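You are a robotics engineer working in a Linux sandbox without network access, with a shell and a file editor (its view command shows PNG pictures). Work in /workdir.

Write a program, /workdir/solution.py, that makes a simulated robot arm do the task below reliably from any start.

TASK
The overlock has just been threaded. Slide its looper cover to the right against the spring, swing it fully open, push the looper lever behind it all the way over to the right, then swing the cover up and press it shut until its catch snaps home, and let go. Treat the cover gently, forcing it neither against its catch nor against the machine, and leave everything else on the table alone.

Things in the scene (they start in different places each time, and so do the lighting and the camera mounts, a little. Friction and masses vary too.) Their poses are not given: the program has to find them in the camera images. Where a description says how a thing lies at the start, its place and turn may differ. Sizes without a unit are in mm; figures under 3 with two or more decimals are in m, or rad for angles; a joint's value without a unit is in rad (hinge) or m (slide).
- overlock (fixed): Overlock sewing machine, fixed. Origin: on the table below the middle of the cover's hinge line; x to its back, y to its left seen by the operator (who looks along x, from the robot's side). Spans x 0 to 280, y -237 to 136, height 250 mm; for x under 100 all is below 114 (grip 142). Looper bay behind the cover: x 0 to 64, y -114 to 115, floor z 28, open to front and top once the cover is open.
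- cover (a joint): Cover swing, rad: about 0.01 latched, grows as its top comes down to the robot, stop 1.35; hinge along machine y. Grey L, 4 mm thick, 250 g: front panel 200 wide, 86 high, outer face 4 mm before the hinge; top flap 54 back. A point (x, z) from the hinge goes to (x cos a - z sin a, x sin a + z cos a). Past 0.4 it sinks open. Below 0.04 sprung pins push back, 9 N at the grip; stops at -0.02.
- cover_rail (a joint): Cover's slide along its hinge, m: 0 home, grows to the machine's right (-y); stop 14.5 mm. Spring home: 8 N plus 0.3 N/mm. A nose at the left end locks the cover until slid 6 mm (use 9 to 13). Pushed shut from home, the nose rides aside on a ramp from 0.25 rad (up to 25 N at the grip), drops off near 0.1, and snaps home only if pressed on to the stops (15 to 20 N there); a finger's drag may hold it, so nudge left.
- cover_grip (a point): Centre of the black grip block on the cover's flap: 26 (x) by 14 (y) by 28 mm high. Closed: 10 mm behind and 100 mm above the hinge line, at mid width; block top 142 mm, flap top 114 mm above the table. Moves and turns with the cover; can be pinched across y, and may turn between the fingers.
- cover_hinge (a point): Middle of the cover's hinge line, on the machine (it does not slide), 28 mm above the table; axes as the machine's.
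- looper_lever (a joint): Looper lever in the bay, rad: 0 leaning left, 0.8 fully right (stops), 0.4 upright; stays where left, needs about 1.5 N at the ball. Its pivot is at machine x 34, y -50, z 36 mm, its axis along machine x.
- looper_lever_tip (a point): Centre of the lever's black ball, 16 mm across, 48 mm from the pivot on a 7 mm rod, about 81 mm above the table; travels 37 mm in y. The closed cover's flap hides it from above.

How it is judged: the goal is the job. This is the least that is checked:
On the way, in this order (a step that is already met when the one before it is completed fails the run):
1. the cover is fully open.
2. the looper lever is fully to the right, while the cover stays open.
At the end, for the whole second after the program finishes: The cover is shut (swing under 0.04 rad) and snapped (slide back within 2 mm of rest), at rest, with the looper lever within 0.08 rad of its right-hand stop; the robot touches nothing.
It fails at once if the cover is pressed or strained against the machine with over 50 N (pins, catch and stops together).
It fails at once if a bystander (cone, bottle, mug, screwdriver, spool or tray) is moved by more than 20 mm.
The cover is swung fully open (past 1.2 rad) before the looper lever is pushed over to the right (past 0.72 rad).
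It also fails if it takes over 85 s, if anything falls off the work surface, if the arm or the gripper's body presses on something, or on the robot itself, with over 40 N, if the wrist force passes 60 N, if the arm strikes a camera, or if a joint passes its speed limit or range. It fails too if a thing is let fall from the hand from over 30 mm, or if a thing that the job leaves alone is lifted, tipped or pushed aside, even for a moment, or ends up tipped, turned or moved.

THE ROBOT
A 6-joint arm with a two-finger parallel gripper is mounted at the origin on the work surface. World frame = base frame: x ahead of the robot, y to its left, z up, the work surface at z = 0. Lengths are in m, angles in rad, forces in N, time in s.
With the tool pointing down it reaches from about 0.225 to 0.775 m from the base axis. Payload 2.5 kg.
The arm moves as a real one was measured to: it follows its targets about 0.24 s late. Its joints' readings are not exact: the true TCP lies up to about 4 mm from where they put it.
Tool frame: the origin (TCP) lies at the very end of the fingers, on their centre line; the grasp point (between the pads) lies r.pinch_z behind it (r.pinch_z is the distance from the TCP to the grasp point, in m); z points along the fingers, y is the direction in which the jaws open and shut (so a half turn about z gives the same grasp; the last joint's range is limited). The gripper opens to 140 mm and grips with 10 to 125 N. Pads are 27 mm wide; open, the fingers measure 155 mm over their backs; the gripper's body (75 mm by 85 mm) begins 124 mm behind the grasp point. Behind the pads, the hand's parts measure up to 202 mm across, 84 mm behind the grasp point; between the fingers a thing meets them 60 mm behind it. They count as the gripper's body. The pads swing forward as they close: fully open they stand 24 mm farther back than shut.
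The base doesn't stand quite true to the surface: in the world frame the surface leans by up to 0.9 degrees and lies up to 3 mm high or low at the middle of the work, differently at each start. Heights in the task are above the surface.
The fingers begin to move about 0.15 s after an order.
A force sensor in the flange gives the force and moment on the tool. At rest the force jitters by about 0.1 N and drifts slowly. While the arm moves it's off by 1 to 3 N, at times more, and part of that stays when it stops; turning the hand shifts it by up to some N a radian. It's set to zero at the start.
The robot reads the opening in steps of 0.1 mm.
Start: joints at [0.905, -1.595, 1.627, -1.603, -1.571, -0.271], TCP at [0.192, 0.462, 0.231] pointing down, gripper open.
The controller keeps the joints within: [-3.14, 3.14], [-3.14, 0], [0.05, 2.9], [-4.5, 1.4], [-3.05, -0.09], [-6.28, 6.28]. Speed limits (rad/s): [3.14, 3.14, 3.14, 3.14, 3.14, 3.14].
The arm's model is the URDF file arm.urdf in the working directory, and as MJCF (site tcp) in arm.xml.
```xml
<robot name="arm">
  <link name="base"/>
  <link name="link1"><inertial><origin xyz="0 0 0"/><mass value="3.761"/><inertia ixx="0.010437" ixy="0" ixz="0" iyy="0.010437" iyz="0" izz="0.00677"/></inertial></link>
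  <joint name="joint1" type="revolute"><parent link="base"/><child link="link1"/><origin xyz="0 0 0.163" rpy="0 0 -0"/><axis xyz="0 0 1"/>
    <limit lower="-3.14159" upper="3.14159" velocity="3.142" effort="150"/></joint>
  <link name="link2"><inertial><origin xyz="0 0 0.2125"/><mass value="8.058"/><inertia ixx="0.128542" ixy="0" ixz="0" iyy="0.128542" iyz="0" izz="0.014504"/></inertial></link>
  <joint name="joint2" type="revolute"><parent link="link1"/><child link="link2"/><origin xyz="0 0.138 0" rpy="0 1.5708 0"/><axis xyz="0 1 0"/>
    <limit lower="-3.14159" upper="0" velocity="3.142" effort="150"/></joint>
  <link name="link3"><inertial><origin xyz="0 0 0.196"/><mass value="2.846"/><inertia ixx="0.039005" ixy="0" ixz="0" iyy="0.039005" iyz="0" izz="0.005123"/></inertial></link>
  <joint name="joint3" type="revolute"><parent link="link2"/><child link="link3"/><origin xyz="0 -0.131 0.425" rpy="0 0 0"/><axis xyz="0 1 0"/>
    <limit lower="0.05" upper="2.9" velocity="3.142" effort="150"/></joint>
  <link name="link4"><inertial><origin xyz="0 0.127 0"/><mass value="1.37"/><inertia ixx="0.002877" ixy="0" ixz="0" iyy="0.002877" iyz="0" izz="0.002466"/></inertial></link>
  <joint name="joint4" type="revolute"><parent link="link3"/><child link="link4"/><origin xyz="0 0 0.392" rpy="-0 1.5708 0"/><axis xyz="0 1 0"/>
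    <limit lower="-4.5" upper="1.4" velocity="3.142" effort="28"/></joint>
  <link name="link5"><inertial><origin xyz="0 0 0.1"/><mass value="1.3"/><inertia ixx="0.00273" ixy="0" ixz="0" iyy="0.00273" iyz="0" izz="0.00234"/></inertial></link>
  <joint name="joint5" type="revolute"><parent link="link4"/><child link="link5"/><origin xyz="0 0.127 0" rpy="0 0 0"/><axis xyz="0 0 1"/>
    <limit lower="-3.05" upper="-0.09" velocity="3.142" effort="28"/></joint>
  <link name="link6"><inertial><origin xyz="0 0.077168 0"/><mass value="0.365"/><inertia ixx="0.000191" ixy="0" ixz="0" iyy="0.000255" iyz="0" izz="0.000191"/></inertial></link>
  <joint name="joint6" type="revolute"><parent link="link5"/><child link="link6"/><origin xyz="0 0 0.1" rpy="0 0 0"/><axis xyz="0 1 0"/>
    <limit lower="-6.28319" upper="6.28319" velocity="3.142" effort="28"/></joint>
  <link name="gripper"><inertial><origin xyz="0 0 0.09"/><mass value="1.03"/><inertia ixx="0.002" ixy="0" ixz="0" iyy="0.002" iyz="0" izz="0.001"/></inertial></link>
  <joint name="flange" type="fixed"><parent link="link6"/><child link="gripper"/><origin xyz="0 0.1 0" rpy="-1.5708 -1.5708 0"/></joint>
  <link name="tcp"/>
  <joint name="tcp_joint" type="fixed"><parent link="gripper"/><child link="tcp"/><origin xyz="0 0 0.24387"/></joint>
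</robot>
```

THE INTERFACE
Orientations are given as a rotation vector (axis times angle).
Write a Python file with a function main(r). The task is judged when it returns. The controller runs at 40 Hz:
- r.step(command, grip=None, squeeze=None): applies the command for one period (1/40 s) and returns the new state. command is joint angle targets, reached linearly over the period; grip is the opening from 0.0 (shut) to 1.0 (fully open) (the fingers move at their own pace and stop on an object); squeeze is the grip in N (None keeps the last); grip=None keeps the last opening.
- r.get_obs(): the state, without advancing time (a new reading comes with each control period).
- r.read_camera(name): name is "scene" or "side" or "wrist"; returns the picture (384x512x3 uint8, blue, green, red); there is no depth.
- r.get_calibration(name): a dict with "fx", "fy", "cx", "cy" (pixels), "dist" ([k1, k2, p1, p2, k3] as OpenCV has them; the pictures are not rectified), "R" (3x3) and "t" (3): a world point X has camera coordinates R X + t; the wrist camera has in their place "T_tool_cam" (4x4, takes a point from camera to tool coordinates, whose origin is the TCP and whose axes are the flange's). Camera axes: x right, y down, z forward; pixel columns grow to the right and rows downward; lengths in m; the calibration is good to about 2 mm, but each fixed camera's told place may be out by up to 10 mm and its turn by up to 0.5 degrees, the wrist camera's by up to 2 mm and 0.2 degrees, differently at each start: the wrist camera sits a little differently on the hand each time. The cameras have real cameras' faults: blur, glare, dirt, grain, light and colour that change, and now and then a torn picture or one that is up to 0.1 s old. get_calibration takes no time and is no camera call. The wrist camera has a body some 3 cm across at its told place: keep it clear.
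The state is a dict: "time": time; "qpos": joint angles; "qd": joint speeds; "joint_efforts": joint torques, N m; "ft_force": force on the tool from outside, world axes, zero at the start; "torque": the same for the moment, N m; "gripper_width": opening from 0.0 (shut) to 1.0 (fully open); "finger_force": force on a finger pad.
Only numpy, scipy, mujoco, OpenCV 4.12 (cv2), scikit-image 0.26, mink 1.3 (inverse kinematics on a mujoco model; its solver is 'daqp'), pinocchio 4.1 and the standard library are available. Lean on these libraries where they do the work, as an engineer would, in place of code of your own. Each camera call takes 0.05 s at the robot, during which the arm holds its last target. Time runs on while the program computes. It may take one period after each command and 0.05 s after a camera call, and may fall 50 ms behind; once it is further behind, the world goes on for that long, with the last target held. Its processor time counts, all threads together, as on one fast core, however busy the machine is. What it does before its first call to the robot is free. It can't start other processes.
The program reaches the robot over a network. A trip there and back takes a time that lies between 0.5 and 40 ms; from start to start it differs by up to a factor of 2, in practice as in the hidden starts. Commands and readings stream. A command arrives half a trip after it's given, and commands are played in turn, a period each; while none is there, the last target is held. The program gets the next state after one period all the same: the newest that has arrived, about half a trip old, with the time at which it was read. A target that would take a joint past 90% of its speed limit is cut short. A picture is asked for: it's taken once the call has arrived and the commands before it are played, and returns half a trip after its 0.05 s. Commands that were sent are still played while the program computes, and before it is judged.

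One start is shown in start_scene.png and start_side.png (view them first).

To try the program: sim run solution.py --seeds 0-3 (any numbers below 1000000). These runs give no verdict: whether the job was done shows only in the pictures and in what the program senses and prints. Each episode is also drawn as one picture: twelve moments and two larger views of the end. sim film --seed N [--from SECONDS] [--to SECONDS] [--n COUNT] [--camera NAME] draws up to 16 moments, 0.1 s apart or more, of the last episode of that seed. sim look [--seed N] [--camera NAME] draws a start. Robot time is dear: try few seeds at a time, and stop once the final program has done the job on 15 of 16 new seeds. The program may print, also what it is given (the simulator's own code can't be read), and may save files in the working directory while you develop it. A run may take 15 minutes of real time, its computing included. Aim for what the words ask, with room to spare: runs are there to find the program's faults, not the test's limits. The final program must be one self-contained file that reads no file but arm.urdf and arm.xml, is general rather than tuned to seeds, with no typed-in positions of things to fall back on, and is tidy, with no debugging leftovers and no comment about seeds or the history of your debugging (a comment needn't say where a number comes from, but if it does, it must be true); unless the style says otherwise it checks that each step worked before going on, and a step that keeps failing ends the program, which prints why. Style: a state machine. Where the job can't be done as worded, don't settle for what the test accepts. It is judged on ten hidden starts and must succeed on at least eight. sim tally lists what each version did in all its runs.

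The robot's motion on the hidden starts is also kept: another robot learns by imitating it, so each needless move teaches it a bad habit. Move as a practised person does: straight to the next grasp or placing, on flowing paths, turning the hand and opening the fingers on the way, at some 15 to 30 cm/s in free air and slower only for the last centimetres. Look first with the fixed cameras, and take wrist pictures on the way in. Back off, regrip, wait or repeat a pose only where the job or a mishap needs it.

View /workdir/start_scene.png

View /workdir/start_side.png

```bash
cd /workdir; ls -la; cat arm.xml; sim --help; sim run --help; sim look --help; sim film --help; nproc
```

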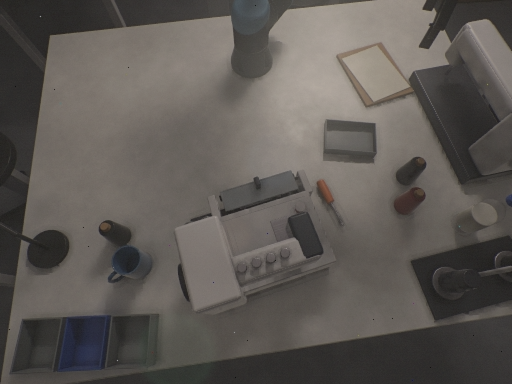

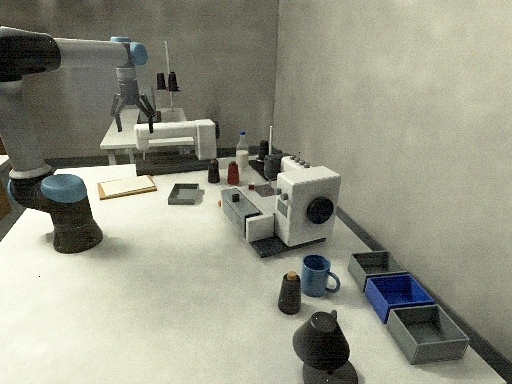

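```text
total 632
drwxr-xr-x  3 agent agent   4096 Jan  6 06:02 .
drwxr-xr-x 23 root  root    4096 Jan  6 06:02 ..
-rw-r--r--  1 agent agent   2854 Jan  1  1970 arm.urdf
-rw-r--r--  1 agent agent   1910 Jan  1  1970 arm.xml
drwxr-xr-x  2 agent agent   4096 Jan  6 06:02 pics
-rw-r--r--  1 agent agent 231506 Jan  1  1970 start_scene.png
-rw-r--r--  1 agent agent 389131 Jan  1  1970 start_side.png
<mujoco model="arm">
  <compiler angle="radian" eulerseq="XYZ"/>
  <worldbody>
    <body name="link1" pos="0 0 0.163" euler="0 0 -0">
      <joint name="joint1" axis="0 0 1" range="-3.14159 3.14159" armature="2.92"/>
      <inertial pos="0 0 0" mass="3.761" fullinertia="0.010437 0.010437 0.00677 0 0 0"/>
      <body name="link2" pos="0 0.138 0" euler="0 1.5708 0">
        <joint name="joint2" axis="0 1 0" range="-3.14159 0" armature="2.93"/>
        <inertial pos="0 0 0.2125" mass="8.058" fullinertia="0.128542 0.128542 0.014504 0 0 0"/>
        <body name="link3" pos="0 -0.131 0.425" euler="0 0 0">
          <joint name="joint3" axis="0 1 0" range="0.05 2.9" armature="2.59"/>
          <inertial pos="0 0 0.196" mass="2.846" fullinertia="0.039005 0.039005 0.005123 0 0 0"/>
          <body name="link4" pos="0 0 0.392" euler="-0 1.5708 0">
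            <joint name="joint4" axis="0 1 0" range="-4.5 1.4" armature="0.304"/>
            <inertial pos="0 0.127 0" mass="1.37" fullinertia="0.002877 0.002877 0.002466 0 0 0"/>
            <body name="link5" pos="0 0.127 0" euler="0 0 0">
              <joint name="joint5" axis="0 0 1" range="-3.05 -0.09" armature="0.299"/>
              <inertial pos="0 0 0.1" mass="1.3" fullinertia="0.00273 0.00273 0.00234 0 0 0"/>
              <body name="link6" pos="0 0 0.1" euler="0 0 0">
                <joint name="joint6" axis="0 1 0" range="-6.28319 6.28319" armature="0.292"/>
                <inertial pos="0 0.077168 0" mass="0.365" fullinertia="0.000191 0.000255 0.000191 0 0 0"/>
                <body name="gripper" pos="0 0.1 0" euler="-1.5708 -1.5708 0">
                  <inertial pos="0 0 0.090" mass="1.03" diaginertia="0.002 0.002 0.001"/>
                  <site name="tcp" pos="0 0 0.24387"/>
                </body>
              </body>
            </body>
          </body>
        </body>
      </body>
    </body>
  </worldbody>
</mujoco>usage: sim [-h] {run,look,film,tally} ...

positional arguments:
  {run,look,film,tally}

options:
  -h, --help            show this help message and exit
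usage: sim run [-h] [--seeds SEEDS] [--film] program

positional arguments:
  program

options:
  -h, --help     show this help message and exit
  --seeds SEEDS
  --film
usage: sim look [-h] [--seed SEED] [--camera CAMERA]

options:
  -h, --help       show this help message and exit
  --seed SEED
  --camera CAMERA
usage: sim film [-h] [--seed SEED] [--from START] [--to STOP] [--n N]
                [--camera CAMERA]

options:
  -h, --help       show this help message and exit
  --seed SEED
  --from START
  --to STOP
  --n N
  --camera CAMERA
4
```

```bash
cd /workdir; for s in 0 1 2 3 4 5; do for c in scene side; do sim look --seed $s --camera $c; done; done; sim look --seed 0 --camera wrist; ls pics; sim tally
```

```text
picture: /workdir/pics/look_1.png
picture: /workdir/pics/look_2.png
picture: /workdir/pics/look_3.png
picture: /workdir/pics/look_4.png
picture: /workdir/pics/look_5.png
picture: /workdir/pics/look_6.png
picture: /workdir/pics/look_7.png
picture: /workdir/pics/look_8.png
picture: /workdir/pics/look_9.png
picture: /workdir/pics/look_10.png
picture: /workdir/pics/look_11.png
picture: /workdir/pics/look_12.png
picture: /workdir/pics/look_13.png
look_1.png
look_10.png
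look_11.png
look_12.png
look_13.png
look_2.png
look_3.png
look_4.png
look_5.png
look_6.png
look_7.png
look_8.png
look_9.png
no runs yet
```

```bash
cd /workdir; python3 -c "
import cv2,numpy as np
im=[cv2.imread(f'pics/look_{i}.png') for i in range(1,14)]
print([i.shape for i in im])
cv2.imwrite('a.png',np.vstack([np.hstack(im[0:6:2]),np.hstack(im[6:12:2])]))
cv2.imwrite('b.png',np.vstack([np.hstack(im[1:6:2]),np.hstack(im[7:12:2])]))
"
```

View /workdir/a.png

View /workdir/b.png

View /workdir/pics/look_13.png

```text
[(384, 512, 3), (384, 512, 3), (384, 512, 3), (384, 512, 3), (384, 512, 3), (384, 512, 3), (384, 512, 3), (384, 512, 3), (384, 512, 3), (384, 512, 3), (384, 512, 3), (384, 512, 3), (384, 512, 3)]
```

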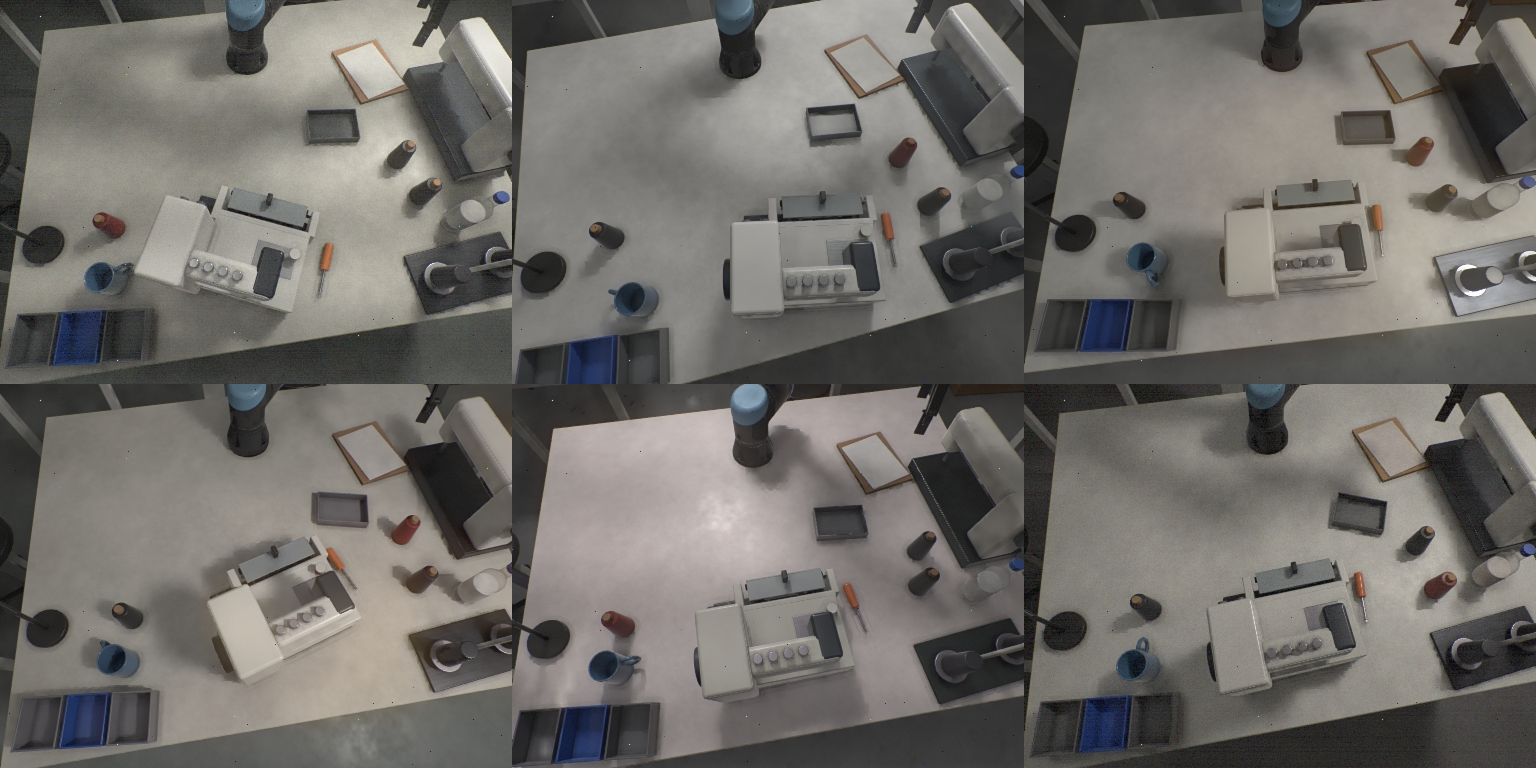

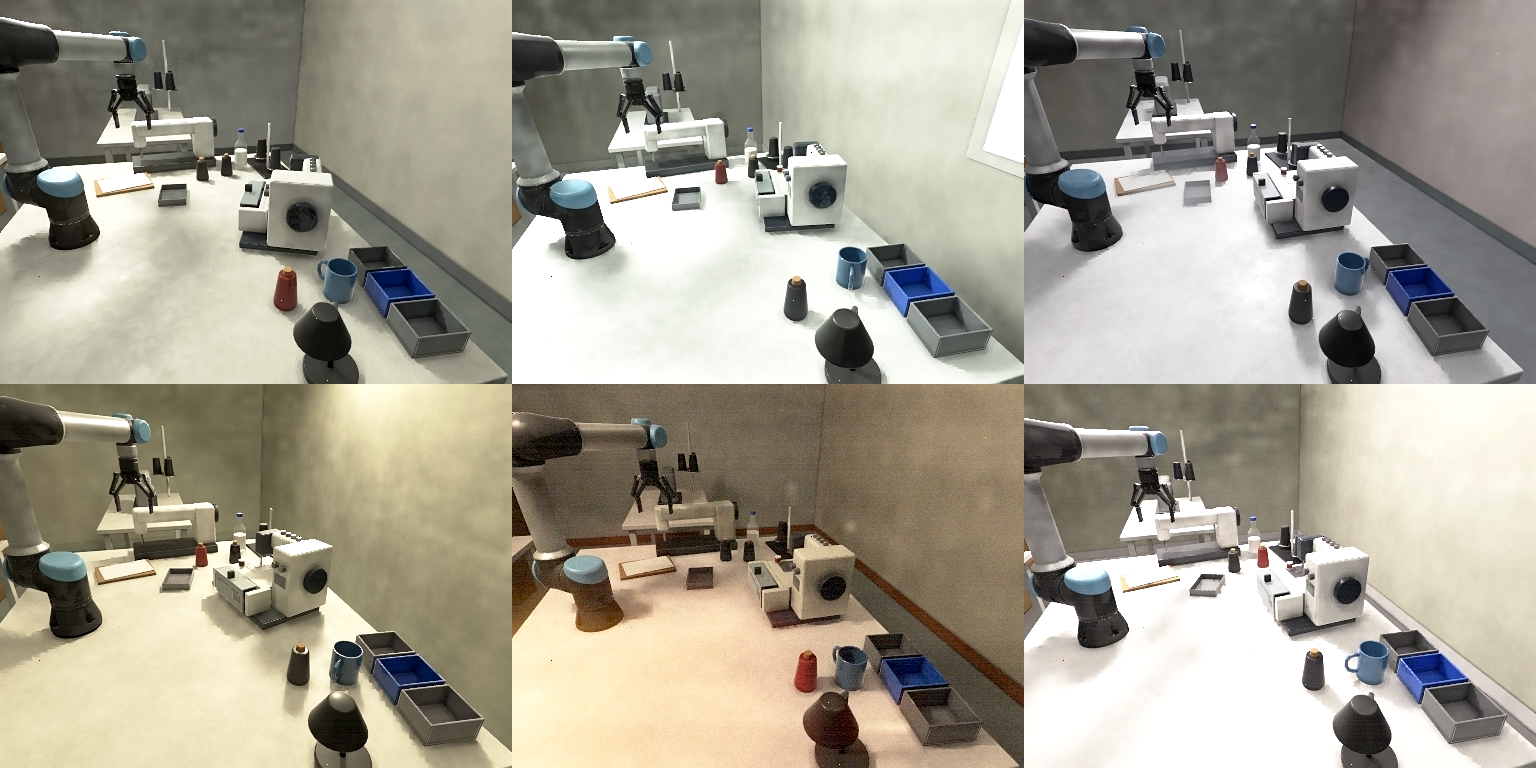

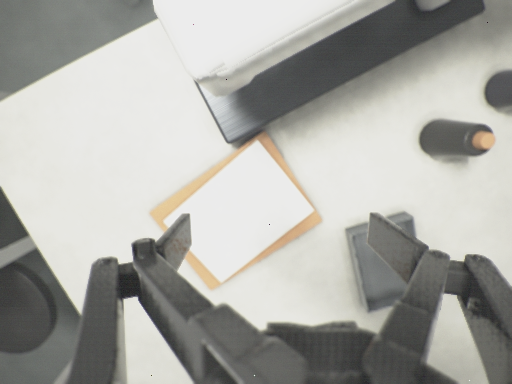

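```bash
cd /workdir; mkdir -p data; cat > probe.py <<'E'
import numpy as np, pickle, os, glob
def main(r):
    d={'obs':r.get_obs(),'pinch':r.pinch_z}
    for c in ('scene','side','wrist'):
        d['cal_'+c]=r.get_calibration(c)
        d[c]=[r.read_camera(c) for _ in range(3 if c=='scene' else 1)]
    import hashlib
    n=hashlib.md5(np.asarray(d['cal_scene']['t']).tobytes()).hexdigest()[:6]
    pickle.dump(d,open(f'/workdir/data/s_{n}.pkl','wb'))
    print(n)
    if len(glob.glob('/workdir/data/s_*'))<3: print(d['obs'],d['pinch'],d['cal_scene'],d['cal_side'],d['cal_wrist'])
E
time sim run probe.py --seeds 0-11; ls data
```

```text
seed 0: ran (1.7 s, 0.05 s of it while the program computed)
  peaks (forces smoothed over 0.04 s; joint_speed as a share of its limit): {'wrist_N': 0.03, 'joint_speed': 0.0}
  printed:
    76b7b7
    {'time': 0.0, 'qpos': array([ 0.904692, -1.5945  ,  1.6272  , -1.6035  , -1.5708  , -0.271308]), 'qd': array([ 0.00039373, -0.00027505, -0.00080173, -0.00047202, -0.00061351,
           -0.00010874]), 'joint_efforts': array([-1.56656588e-02, -2.29082307e+01, -2.36906891e+01, -2.64239354e+00,
           -1.16330404e-02,  6.28976160e-03]), 'ft_force': array([0., 0., 0.]), 'torque': array([-4.97363228e-05, -6.99805952e-04,  4.23319898e-04]), 'finger_force': 0.0, 'gripper_width': 0.9998357142857142} 0.0188 {'fx': 313.704, 'fy': 313.30400000000003, 'cx': 260.084, 'cy': 197.78, 'dist': array([-0.04974,  0.06047,  0.00043,  0.00074, -0.02034]), 'R': array([[ 0.14575226,  0.98921406,  0.01455386],
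           [ 0.92418941, -0.1308925 , -0.35880508],
           [-0.35303004,  0.06574717, -0.93329904]]), 't': array([-0.05022792, -0.49728276,  1.14244816])} {'fx': 320.08000000000004, 'fy': 320.08000000000004, 'cx': 248.14000000000001, 'cy': 198.45999999999998, 'dist': array([0.028, 0.   , 0.   , 0.   , 0.   ]), 'R': array([[ 0.96732214, -0.25353641,  0.00267513],
           [-0.10679876, -0.41699498, -0.90261244],
           [ 0.22996064,  0.8728313 , -0.43044586]]), 't': array([-0.58141537,  0.13336629,  1.09116752])} {'fx': 266.9866666666667, 'fy': 270.7733333333333, 'cx': 255.5, 'cy': 191.5, 'dist': array([-0.0428, -0.001 ,  0.    ,  0.    ,  0.    ]), 'T_tool_cam': array([[ 6.29166416e-04, -9.75608275e-01, -2.19517876e-01,
             7.39611176e-02],
           [ 9.99999314e-01,  8.30751957e-04, -8.26003339e-04,
            -1.88569003e-02],
           [ 9.88220598e-04, -2.19517206e-01,  9.75608128e-01,
            -2.24584096e-01],
           [ 0.00000000e+00,  0.00000000e+00,  0.00000000e+00,
             1.00000000e+00]])}
seed 1: ran (1.63 s)
  peaks (forces smoothed over 0.04 s; joint_speed as a share of its limit): {'wrist_N': 0.02, 'joint_speed': 0.0}
  printed:
    8174b2
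seed 2: ran (1.7 s, 0.06 s of it while the program computed)
  peaks (forces smoothed over 0.04 s; joint_speed as a share of its limit): {'wrist_N': 0.03, 'joint_speed': 0.0}
  printed:
    af4e01
seed 3: ran (1.67 s)
  peaks (forces smoothed over 0.04 s; joint_speed as a share of its limit): {'wrist_N': 0.03, 'joint_speed': 0.0}
  printed:
    ce5e97
    {'time': 0.0, 'qpos': array([ 0.904704, -1.5945  ,  1.6272  , -1.6035  , -1.5708  , -0.271296]), 'qd': array([-2.69134432e-04,  6.19238750e-04,  3.00376256e-05,  5.00276525e-04,
           -5.32004308e-06, -9.71546479e-04]), 'joint_efforts': array([ 4.03364456e-01, -2.32342499e+01, -2.36763622e+01, -2.61264996e+00,
            2.46465229e-02, -2.26189774e-03]), 'ft_force': array([0., 0., 0.]), 'torque': array([-0.00638546,  0.00100014,  0.00486779]), 'finger_force': 0.0, 'gripper_width': 0.9998357142857142} 0.0188 {'fx': 313.704, 'fy': 313.30400000000003, 'cx': 260.084, 'cy': 197.78, 'dist': array([-0.04974,  0.06047,  0.00043,  0.00074, -0.02034]), 'R': array([[ 0.15199653,  0.98837921,  0.00189649],
           [ 0.9264882 , -0.14180985, -0.34858223],
           [-0.34426249,  0.05474036, -0.93727628]]), 't': array([-0.04379337, -0.52041518,  1.12344728])} {'fx': 320.08000000000004, 'fy': 320.08000000000004, 'cx': 248.14000000000001, 'cy': 198.45999999999998, 'dist': array([0.028, 0.   , 0.   , 0.   , 0.   ]), 'R': array([[ 0.96342508, -0.26677154,  0.02539825],
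           [-0.09430139, -0.42621834, -0.89969171],
           [ 0.25083734,  0.86439046, -0.43578637]]), 't': array([-0.57085581,  0.12573626,  1.05902036])} {'fx': 266.9866666666667, 'fy': 270.7733333333333, 'cx': 255.5, 'cy': 191.5, 'dist': array([-0.0428, -0.001 ,  0.    ,  0.    ,  0.    ]), 'T_tool_cam': array([[ 6.29166416e-04, -9.75608275e-01, -2.19517876e-01,
             7.39606338e-02],
           [ 9.99999314e-01,  8.30751957e-04, -8.26003339e-04,
            -1.88566649e-02],
           [ 9.88220598e-04, -2.19517206e-01,  9.75608128e-01,
            -2.24584674e-01],
           [ 0.00000000e+00,  0.00000000e+00,  0.00000000e+00,
             1.00000000e+00]])}
seed 4: ran (1.86 s, 0.23 s of it while the program computed)
  peaks (forces smoothed over 0.04 s; joint_speed as a share of its limit): {'wrist_N': 0.02, 'joint_speed': 0.0}
  printed:
    d63438
seed 5: ran (1.64 s)
  peaks (forces smoothed over 0.04 s; joint_speed as a share of its limit): {'wrist_N': 0.02, 'joint_speed': 0.0}
  printed:
    c930b6
seed 6: ran (1.75 s, 0.07 s of it while the program computed)
  peaks (forces smoothed over 0.04 s; joint_speed as a share of its limit): {'wrist_N': 0.02, 'joint_speed': 0.0}
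  printed:
    071f68
seed 7: ran (1.63 s)
  peaks (forces smoothed over 0.04 s; joint_speed as a share of its limit): {'wrist_N': 0.02, 'joint_speed': 0.0}
  printed:
    2a3212
seed 8: ran (1.7 s)
  peaks (forces smoothed over 0.04 s; joint_speed as a share of its limit): {'wrist_N': 0.03, 'joint_speed': 0.0}
  printed:
    1730d9
seed 9: ran (1.68 s)
  peaks (forces smoothed over 0.04 s; joint_speed as a share of its limit): {'wrist_N': 0.03, 'joint_speed': 0.0}
  printed:
    5b649b
seed 10: ran (1.68 s)
  peaks (forces smoothed over 0.04 s; joint_speed as a share of its limit): {'wrist_N': 0.03, 'joint_speed': 0.0}
  printed:
    1c6f02
seed 11: ran (1.69 s)
  peaks (forces smoothed over 0.04 s; joint_speed as a share of its limit): {'wrist_N': 0.02, 'joint_speed': 0.0}
  printed:
    472d2e
12 run
s_071f68.pkl
s_1730d9.pkl
s_1c6f02.pkl
s_2a3212.pkl
s_472d2e.pkl
s_5b649b.pkl
s_76b7b7.pkl
s_8174b2.pkl
s_af4e01.pkl
s_c930b6.pkl
s_ce5e97.pkl
s_d63438.pkl

real	1m18.384s
user	0m0.070s
sys	0m0.026s
```

```bash
cd /workdir; cat > common.py <<'E'
import numpy as np, cv2, pickle
IDS='76b7b7 8174b2 af4e01 ce5e97 d63438 c930b6 071f68 2a3212 1730d9 5b649b 1c6f02 472d2e'.split()
def load(i): return pickle.load(open(f'/workdir/data/s_{IDS[i]}.pkl','rb'))
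def proj(P,c,R=None,t=None):
    R=c['R'] if R is None else R; t=c['t'] if t is None else t
    K=np.array([[c['fx'],0,c['cx']],[0,c['fy'],c['cy']],[0,0,1]])
    return cv2.projectPoints(np.asarray(P,float).reshape(-1,3),cv2.Rodrigues(R)[0],t,K,c['dist'])[0][:,0]
E
python3 -c "
from common import *
out=[]
xs=np.arange(0.25,0.85,0.0015);ys=np.arange(0.3,-0.4,-0.0015)
X,Y=np.meshgrid(xs[::-1],ys,indexing='ij')
for i in range(12):
    d=load(i);uv=proj(np.stack([X,Y,0*X+.114],-1),d['cal_scene']).reshape(*X.shape,2).astype('f4')
    im=np.median(d['scene'],0).astype('u1')
    out.append(cv2.remap(im,uv[...,0],uv[...,1],cv2.INTER_CUBIC))
    print(-d['cal_scene']['R'].T@d['cal_scene']['t'],-d['cal_side']['R'].T@d['cal_side']['t'])
cv2.imwrite('a.png',cv2.convertScaleAbs(np.vstack([np.hstack(out[k:k+4]) for k in (0,4,8)]),alpha=1.4))
"
```

View /workdir/a.png

```text
[ 0.87022282 -0.09051715  0.88854921] [ 0.32573374 -1.04420205  0.59162197]
[ 0.88496399 -0.10265159  0.8403482 ] [ 0.3328895  -1.02480989  0.61595479]
[ 0.88571708 -0.0827515   0.86794945] [ 0.32098545 -1.02546125  0.62309795]
[ 0.87557572 -0.09201345  0.87165606] [ 0.29619206 -1.01410408  0.58912924]
[ 0.8933799  -0.06207249  0.87311602] [ 0.3462804  -1.0521631   0.63456441]
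[ 0.87846624 -0.10398236  0.8688277 ] [ 0.30625602 -1.03691542  0.60620064]
[ 0.881981   -0.08781884  0.87743195] [ 0.33067478 -1.03651794  0.61617375]
[ 0.85720946 -0.107287    0.84740048] [ 0.30184954 -1.04873872  0.60735027]
[ 0.9099864  -0.08043607  0.84240967] [ 0.34241453 -1.03898952  0.64092091]
[ 0.88370188 -0.06931585  0.85358893] [ 0.34422547 -1.01808188  0.62551873]
[ 0.88194567 -0.07950777  0.86767542] [ 0.34883839 -1.02056739  0.63724209]
[ 0.85893226 -0.06134008  0.86743368] [ 0.33000344 -1.03852326  0.64497709]
```

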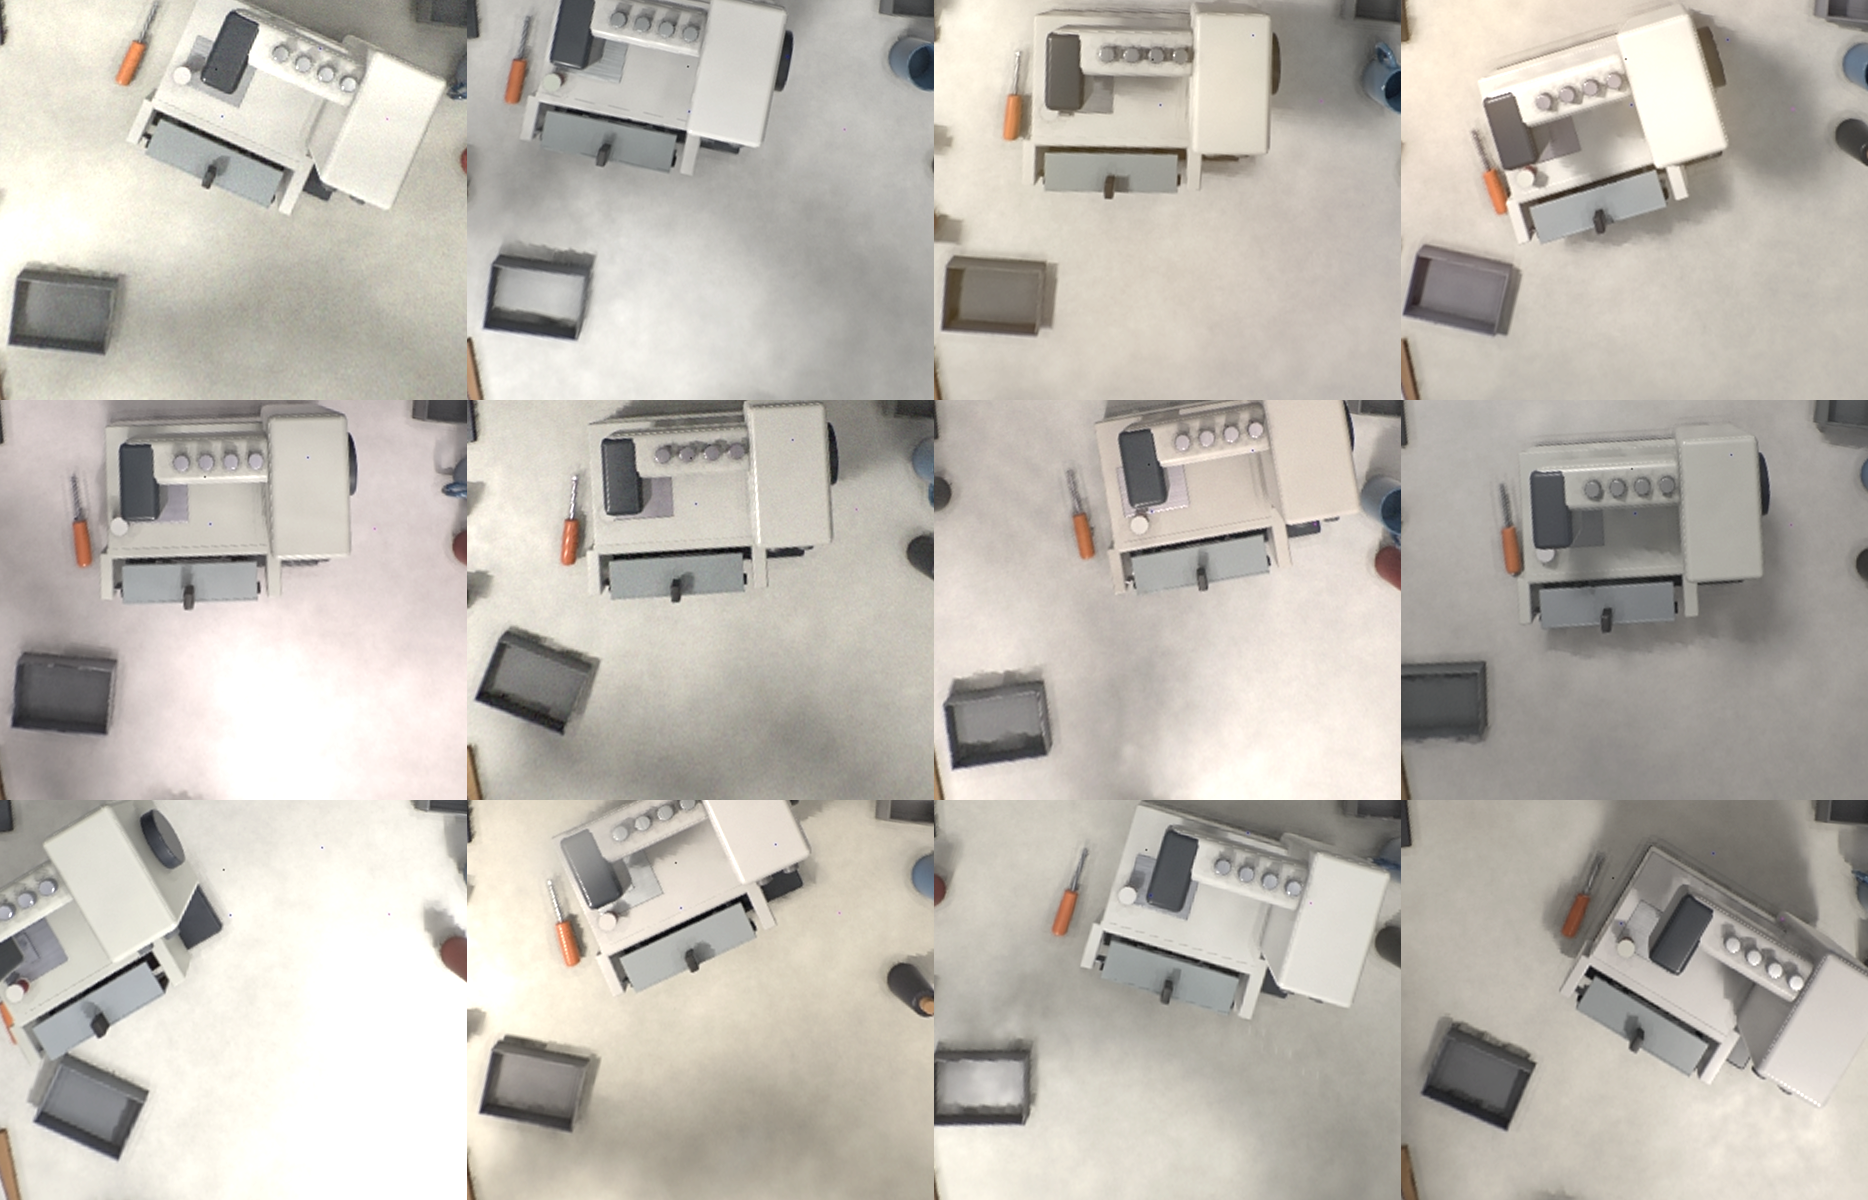

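```bash
cd /workdir; cat > coarse.py <<'E'
from common import *
import time
def coarse(img,cal):
    px=0.003
    xs=np.arange(0.25,0.90,px);ys=np.arange(-0.45,0.45,px)
    X,Y=np.meshgrid(xs,ys,indexing='ij')
    P=np.stack([X,Y,0*X+.114],-1)@cal['R'].T+cal['t']
    uv=proj(P,cal,np.eye(3),np.zeros(3)).reshape(*X.shape,2).astype('f4')
    g=cv2.remap(cv2.cvtColor(img,cv2.COLOR_BGR2GRAY),uv[...,0],uv[...,1],cv2.INTER_LINEAR,borderMode=cv2.BORDER_REPLICATE).astype('f4')
    g=np.log(g+10)
    n=48
    U,V=np.meshgrid(np.arange(-n,n+1)*px,np.arange(-n,n+1)*px,indexing='ij')
    res=[]
    for yaw in np.radians(np.arange(-51,52,3)):
        x=U*np.cos(yaw)+V*np.sin(yaw)+0.025;y=-U*np.sin(yaw)+V*np.cos(yaw)
        box=lambda a,b,c,d:(x>a)&(x<b)&(y>c)&(y<d)
        T=np.zeros_like(x,'f4');M=box(-.03,.09,-.128,.128)
        T[box(0,.064,-.112,.112)]=-1.0
        T[box(-.004,.054,-.1,.1)]=-.45
        T[box(-.012,.022,-.008,.008)]=-1.3
        T=cv2.GaussianBlur(T,(0,0),0.8)
        s=cv2.matchTemplate(g,T,cv2.TM_CCOEFF_NORMED,mask=M.astype('f4'))
        s=np.nan_to_num(s,posinf=0,neginf=0)
        i,j=np.unravel_index(s.argmax(),s.shape)
        res.append((s[i,j],xs[i+n]-.025*np.cos(yaw),ys[j+n]-.025*np.sin(yaw),yaw))
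    res.sort(reverse=True)
    far=[r for r in res if np.hypot(r[1]-res[0][1],r[2]-res[0][2])>.05]
    return res[0],far[0][0] if far else 0
if __name__=='__main__':
  for i in range(12):
    d=load(i);t=time.time();r,f=coarse(d['scene'][0],d['cal_scene']);print(i,np.round(r,3),round(f,2),round(time.time()-t,2))
E
python3 coarse.py; python3 -c "
import mujoco,numpy as np
m=mujoco.MjModel.from_xml_path('arm.xml');d=mujoco.MjData(m);d.qpos[:]=[0.905, -1.595, 1.627, -1.603, -1.571, -0.271];mujoco.mj_kinematics(m,d);print(d.site_xpos,d.site_xmat.reshape(3,3))"
```

```text
0 [ 0.804  0.581 -0.011 -0.419] 0.42 3.28
1 [ 0.791  0.613  0.095 -0.209] 0.55 2.56
2 [0.864 0.567 0.036 0.   ] 0.39 2.69
3 [ 0.636  0.514 -0.     0.262] 0.48 2.63
4 [0.755 0.552 0.017 0.052] 0.37 2.3
5 [ 0.794  0.561 -0.013  0.052] 0.4 2.45
6 [ 0.748  0.576 -0.1    0.157] 0.33 2.5
7 [ 0.649  0.516 -0.01   0.052] 0.59 2.71
8 [0.684 0.51  0.141 0.524] 0.47 2.48
9 [ 0.767  0.605 -0.04   0.419] 0.41 2.5
10 [ 0.734  0.559 -0.046 -0.314] 0.42 2.73
11 [ 0.826  0.486 -0.05  -0.524] 0.48 2.41
[[0.19214167 0.46145507 0.23148191]] [[ 3.84616800e-01  9.23076289e-01  2.84832606e-04]
 [ 9.23076324e-01 -3.84616823e-01  2.71775485e-05]
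 [ 1.34638363e-04  2.52469293e-04 -9.99999959e-01]]
```

```bash
cd /workdir; cat > coarse.py <<'E'
from common import *
import time
# (x0,y0,x1,y1, nx,ny (towards brighter), weight)
def coarse(img,cal):
    px=0.004
    xs=np.arange(0.25,0.90,px);ys=np.arange(-0.45,0.45,px)
    X,Y=np.meshgrid(xs,ys,indexing='ij')
    x=np.stack([X,Y,0*X+.114],-1)@cal['R'].T+cal['t']
    a,b=x[...,0]/x[...,2],x[...,1]/x[...,2];r2=a*a+b*b;k=cal['dist'];f=1+r2*(k[0]+r2*(k[1]+r2*k[4]))
    u=(cal['fx']*a*f+cal['cx']).astype('f4');v=(cal['fy']*b*f+cal['cy']).astype('f4')
    g=cv2.remap(cv2.GaussianBlur(cv2.cvtColor(img,cv2.COLOR_BGR2GRAY),(0,0),.7),u,v,cv2.INTER_LINEAR,borderMode=cv2.BORDER_REPLICATE).astype('f4')
    def feat(g):
        g=cv2.GaussianBlur(g,(0,0),.7)
        G=np.dstack([cv2.Sobel(g,cv2.CV_32F,0,1),cv2.Sobel(g,cv2.CV_32F,1,0)])/8
        return G/(np.linalg.norm(G,axis=2,keepdims=True)+.04)
    G=feat(np.log(g+10))
    n=36
    U,V=np.meshgrid(np.arange(-n,n+1)*px,np.arange(-n,n+1)*px,indexing='ij')
    res=[]
    for yaw in np.radians(np.arange(-48,49,4)):
        x=U*np.cos(yaw)+V*np.sin(yaw)+0.025;y=-U*np.sin(yaw)+V*np.cos(yaw)
        box=lambda a,b,c,d:(x>a)&(x<b)&(y>c)&(y<d)
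        T=np.zeros_like(x,'f4')
        T[box(0.02,.064,-.112,.112)]=-1.0
        T[box(-.004,.054,-.1,.1)]=-.45
        T[box(-.012,.022,-.008,.008)]=-1.3
        T=feat(T)
        s=cv2.matchTemplate(G,T,cv2.TM_CCORR)/(T**2).sum()
        i,j=np.unravel_index(s.argmax(),s.shape)
        s2=s.copy()
        res.append((s[i,j],xs[i+n]-.025*np.cos(yaw),ys[j+n]-.025*np.sin(yaw),yaw,s))
    res.sort(key=lambda r:-r[0])
    S=np.max([r[4] for r in res],0);i,j=np.unravel_index(S.argmax(),S.shape);S[max(i-5,0):i+6,max(j-10,0):j+11]=0
    return res[0][:4],S.max()
if __name__=='__main__':
  for i in range(12):
    d=load(i);t=time.time();r,f=coarse(d['scene'][0],d['cal_scene']);print(i,np.round(r,3),round(f,2),round(time.time()-t,2))
E
python3 coarse.py
cat > head.py <<'E'
import numpy as np, cv2, mujoco, mink, pickle, hashlib
from scipy.spatial.transform import Rotation as Rot, Slerp
E
cat > tail.py <<'E'
def main(r):
    m=mujoco.MjModel.from_xml_path('arm.xml');cfg=mink.Configuration(m);task=mink.FrameTask('tcp','site',1.,1.)
    o=r.get_obs();cfg.update(o['qpos'])
    cal=r.get_calibration('scene');n=hashlib.md5(np.asarray(cal['t']).tobytes()).hexdigest()[:6]
    (s,x,y,yaw),_=coarse(r.read_camera('scene'),cal)
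    Rm=Rot.from_euler('z',yaw);log=[];pics=[]
    def go(p,th,T,grip):
        T0=cfg.get_transform_frame_to_world('tcp','site').as_matrix()
        p=Rm.apply(p)+[x,y,0];R=Rm*Rot.from_euler('y',-np.radians(th))*Rot.from_euler('x',np.pi)
        sl=Slerp([0,1],Rot.concatenate([Rot.from_matrix(T0[:3,:3]),R]))
        N=int(T*40)
        for k in range(1,N+21):
            u=min(k/N,1);u=u**3*(10-15*u+6*u*u)
            task.set_target(mink.SE3.from_rotation_and_translation(mink.SO3.from_matrix(sl(u).as_matrix()),T0[:3,3]*(1-u)+p*u))
            for _ in range(2): cfg.integrate_inplace(mink.solve_ik(cfg,[task],1.,'daqp',1e-8,limits=[]),1.)
            o=r.step(cfg.q,grip);log.append((cfg.q.copy(),o))
        for _ in range(2): im=r.read_camera('wrist');pics.append((im,r.get_obs()))
    go([-.015,0,.215],15,2.5,.33)
    go([-.002,0,.165],15,.8,.33)
    go([-.08,0,.20],35,1.2,0.)
    pickle.dump(dict(log=log,pics=pics,cal=r.get_calibration('wrist'),co=(x,y,yaw),side=r.read_camera('side')),open(f'/workdir/data/h_{n}.pkl','wb'))
E
(cat head.py; sed -n '/^def coarse/,/return res/p' coarse.py; cat tail.py) > ex.py; sim run ex.py --seeds 0,3,8
```

```text
0 [ 0.828  0.579 -0.012 -0.419] 0.49 0.72
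1 [ 0.732  0.614  0.095 -0.209] 0.49 0.7
2 [0.87  0.565 0.038 0.   ] 0.54 0.6
3 [ 0.636  0.514 -0.001  0.279] 0.37 0.67
4 [0.768 0.549 0.018 0.   ] 0.5 0.65
5 [ 0.859  0.561 -0.016  0.07 ] 0.52 0.62
6 [ 0.722  0.577 -0.101  0.14 ] 0.48 0.59
7 [ 0.626  0.517 -0.012  0.07 ] 0.42 0.6
8 [0.695 0.513 0.137 0.559] 0.55 0.54
9 [ 0.861  0.603 -0.04   0.419] 0.52 0.54
10 [ 0.726  0.558 -0.047 -0.279] 0.43 0.62
11 [ 0.831  0.489 -0.049 -0.559] 0.51 0.54
seed 0: ran (8.03 s, 0.17 s of it while the program computed)
  peaks (forces smoothed over 0.04 s; joint_speed as a share of its limit): {'wrist_N': 0.69, 'joint_speed': 0.3}
seed 3: ran (8.07 s, 0.17 s of it while the program computed)
  peaks (forces smoothed over 0.04 s; joint_speed as a share of its limit): {'wrist_N': 0.68, 'joint_speed': 0.35}
seed 8: ran (8.12 s, 0.16 s of it while the program computed)
  peaks (forces smoothed over 0.04 s; joint_speed as a share of its limit): {'wrist_N': 0.67, 'joint_speed': 0.26}
seed 0 drawn, picture: /workdir/pics/film_15_0.png
seed 3 drawn, picture: /workdir/pics/film_15_3.png
seed 8 drawn, picture: /workdir/pics/film_15_8.png
3 run
```

```bash
cd /workdir; python3 -c "
from common import *
rows=[]
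for i in (0,3,8):
    d=pickle.load(open(f'data/h_{IDS[i]}.pkl','rb'))
    rows.append(np.hstack([p[0] for p in d['pics'][::2]]))
    print([round(p[1]['time'],3) for p in d['pics']],[p[1]['gripper_width'] for p in d['pics'][::2]])
    if i==0:
        c=np.array([l[0] for l in d['log']]);q=np.array([l[1]['qpos'] for l in d['log']]);t=[l[1]['time'] for l in d['log']]
        for k in range(0,122,4):print(round(t[k],3),c[k,[0,5]].round(4),q[k,[0,5]].round(4),d['log'][k][1]['ft_force'].round(1),round(d['log'][k][1]['gripper_width'],3))
        print((c[119]-q[119]))
cv2.imwrite('a.png',np.vstack(rows))
"
```

View /workdir/a.png

View /workdir/pics/film_15_8.png

```text
[3.3, 3.367, 4.742, 4.808, 6.583, 6.65] [0.33033571428571423, 0.33033571428571423, 0.0]
0.25 [ 0.9047 -0.2713] [ 0.9047 -0.2713] [-0.1 -0.2  0. ] 1.0
0.35 [ 0.9034 -0.2708] [ 0.9047 -0.2713] [0.1 0.2 0.1] 1.0
0.45 [ 0.8977 -0.2683] [ 0.9044 -0.2712] [ 0.1  0.1 -0.2] 0.914
0.55 [ 0.8848 -0.2629] [ 0.9025 -0.2703] [-0.3  0.3 -0.7] 0.736
0.65 [ 0.8626 -0.2541] [ 0.8968 -0.2679] [-0.4  1.1 -0. ] 0.558
0.75 [ 0.8296 -0.242 ] [ 0.8852 -0.2631] [-1.2  0.3  0.4] 0.379
0.85 [ 0.7848 -0.2273] [ 0.8654 -0.2554] [ 0.  -0.2  0.2] 0.33
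0.95 [ 0.7274 -0.2111] [ 0.8358 -0.2448] [-0.5 -0.2 -0.6] 0.33
1.05 [ 0.6575 -0.1943] [ 0.7951 -0.2316] [0.4 0.7 0.3] 0.33
1.15 [ 0.576  -0.1777] [ 0.7426 -0.2167] [1.6 0.4 0.1] 0.33
1.25 [ 0.4851 -0.1614] [ 0.6781 -0.2009] [1.1 0.1 0.3] 0.33
1.35 [ 0.3883 -0.1442] [ 0.6023 -0.1847] [ 1.5  0.8 -1.6] 0.33
1.45 [ 0.2901 -0.1246] [ 0.5171 -0.1682] [ 2.6 -2.4  0.3] 0.33
1.55 [ 0.1953 -0.1005] [ 0.4254 -0.1507] [ 3.2 -0.5  0.9] 0.33
1.65 [ 0.1081 -0.0708] [ 0.331 -0.131] [ 4.4 -1.2  2.1] 0.33
1.75 [ 0.0315 -0.0357] [ 0.2382 -0.1076] [ 4.5 -1.9  0.4] 0.33
1.85 [-0.0334  0.0033] [ 0.1509 -0.0796] [ 6.  -4.3  0.3] 0.33
1.95 [-0.0864  0.0439] [ 0.0719 -0.047 ] [ 7.3 -4.8  0.4] 0.33
2.05 [-0.1283  0.0831] [ 0.0032 -0.0106] [ 7.4 -5.3  1.6] 0.33
2.15 [-0.1604  0.1184] [-0.0546  0.0276] [ 5.  -5.4  0.7] 0.33
2.25 [-0.1838  0.1477] [-0.1016  0.0654] [ 6.5 -7.1  2.5] 0.33
2.35 [-0.1999  0.1698] [-0.1387  0.1005] [ 6.2 -7.5  1. ] 0.33
2.45 [-0.2099  0.1844] [-0.1667  0.1307] [ 5.8 -7.1  1.2] 0.33
2.55 [-0.2151  0.1922] [-0.187   0.1549] [ 5.8 -8.3  1.6] 0.33
2.65 [-0.2169  0.1949] [-0.2006  0.1724] [ 6.3 -8.5  1.7] 0.33
2.75 [-0.217   0.1952] [-0.2089  0.1836] [ 5.9 -8.   1.1] 0.33
2.85 [-0.217   0.1952] [-0.2133  0.1897] [ 5.6 -8.9  1.9] 0.33
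2.95 [-0.217   0.1952] [-0.2154  0.1927] [ 5.8 -8.2  1.9] 0.33
3.05 [-0.217   0.1952] [-0.2163  0.1941] [ 5.7 -8.4  1.8] 0.33
3.15 [-0.217   0.1952] [-0.2167  0.1947] [ 5.8 -8.3  1.3] 0.33
3.392 [-0.217   0.1952] [-0.217   0.1951] [ 5.7 -8.2  1.8] 0.33
[-1.63775772e-04  1.90443514e-04 -1.52475886e-04 -1.02548316e-04
 -1.99878834e-05  2.48816414e-04]
[3.325, 3.392, 4.767, 4.842, 6.625, 6.692] [0.33033571428571423, 0.33033571428571423, 0.0]
[3.308, 3.392, 4.775, 4.858, 6.642, 6.725] [0.33033571428571423, 0.33033571428571423, 0.0]
```

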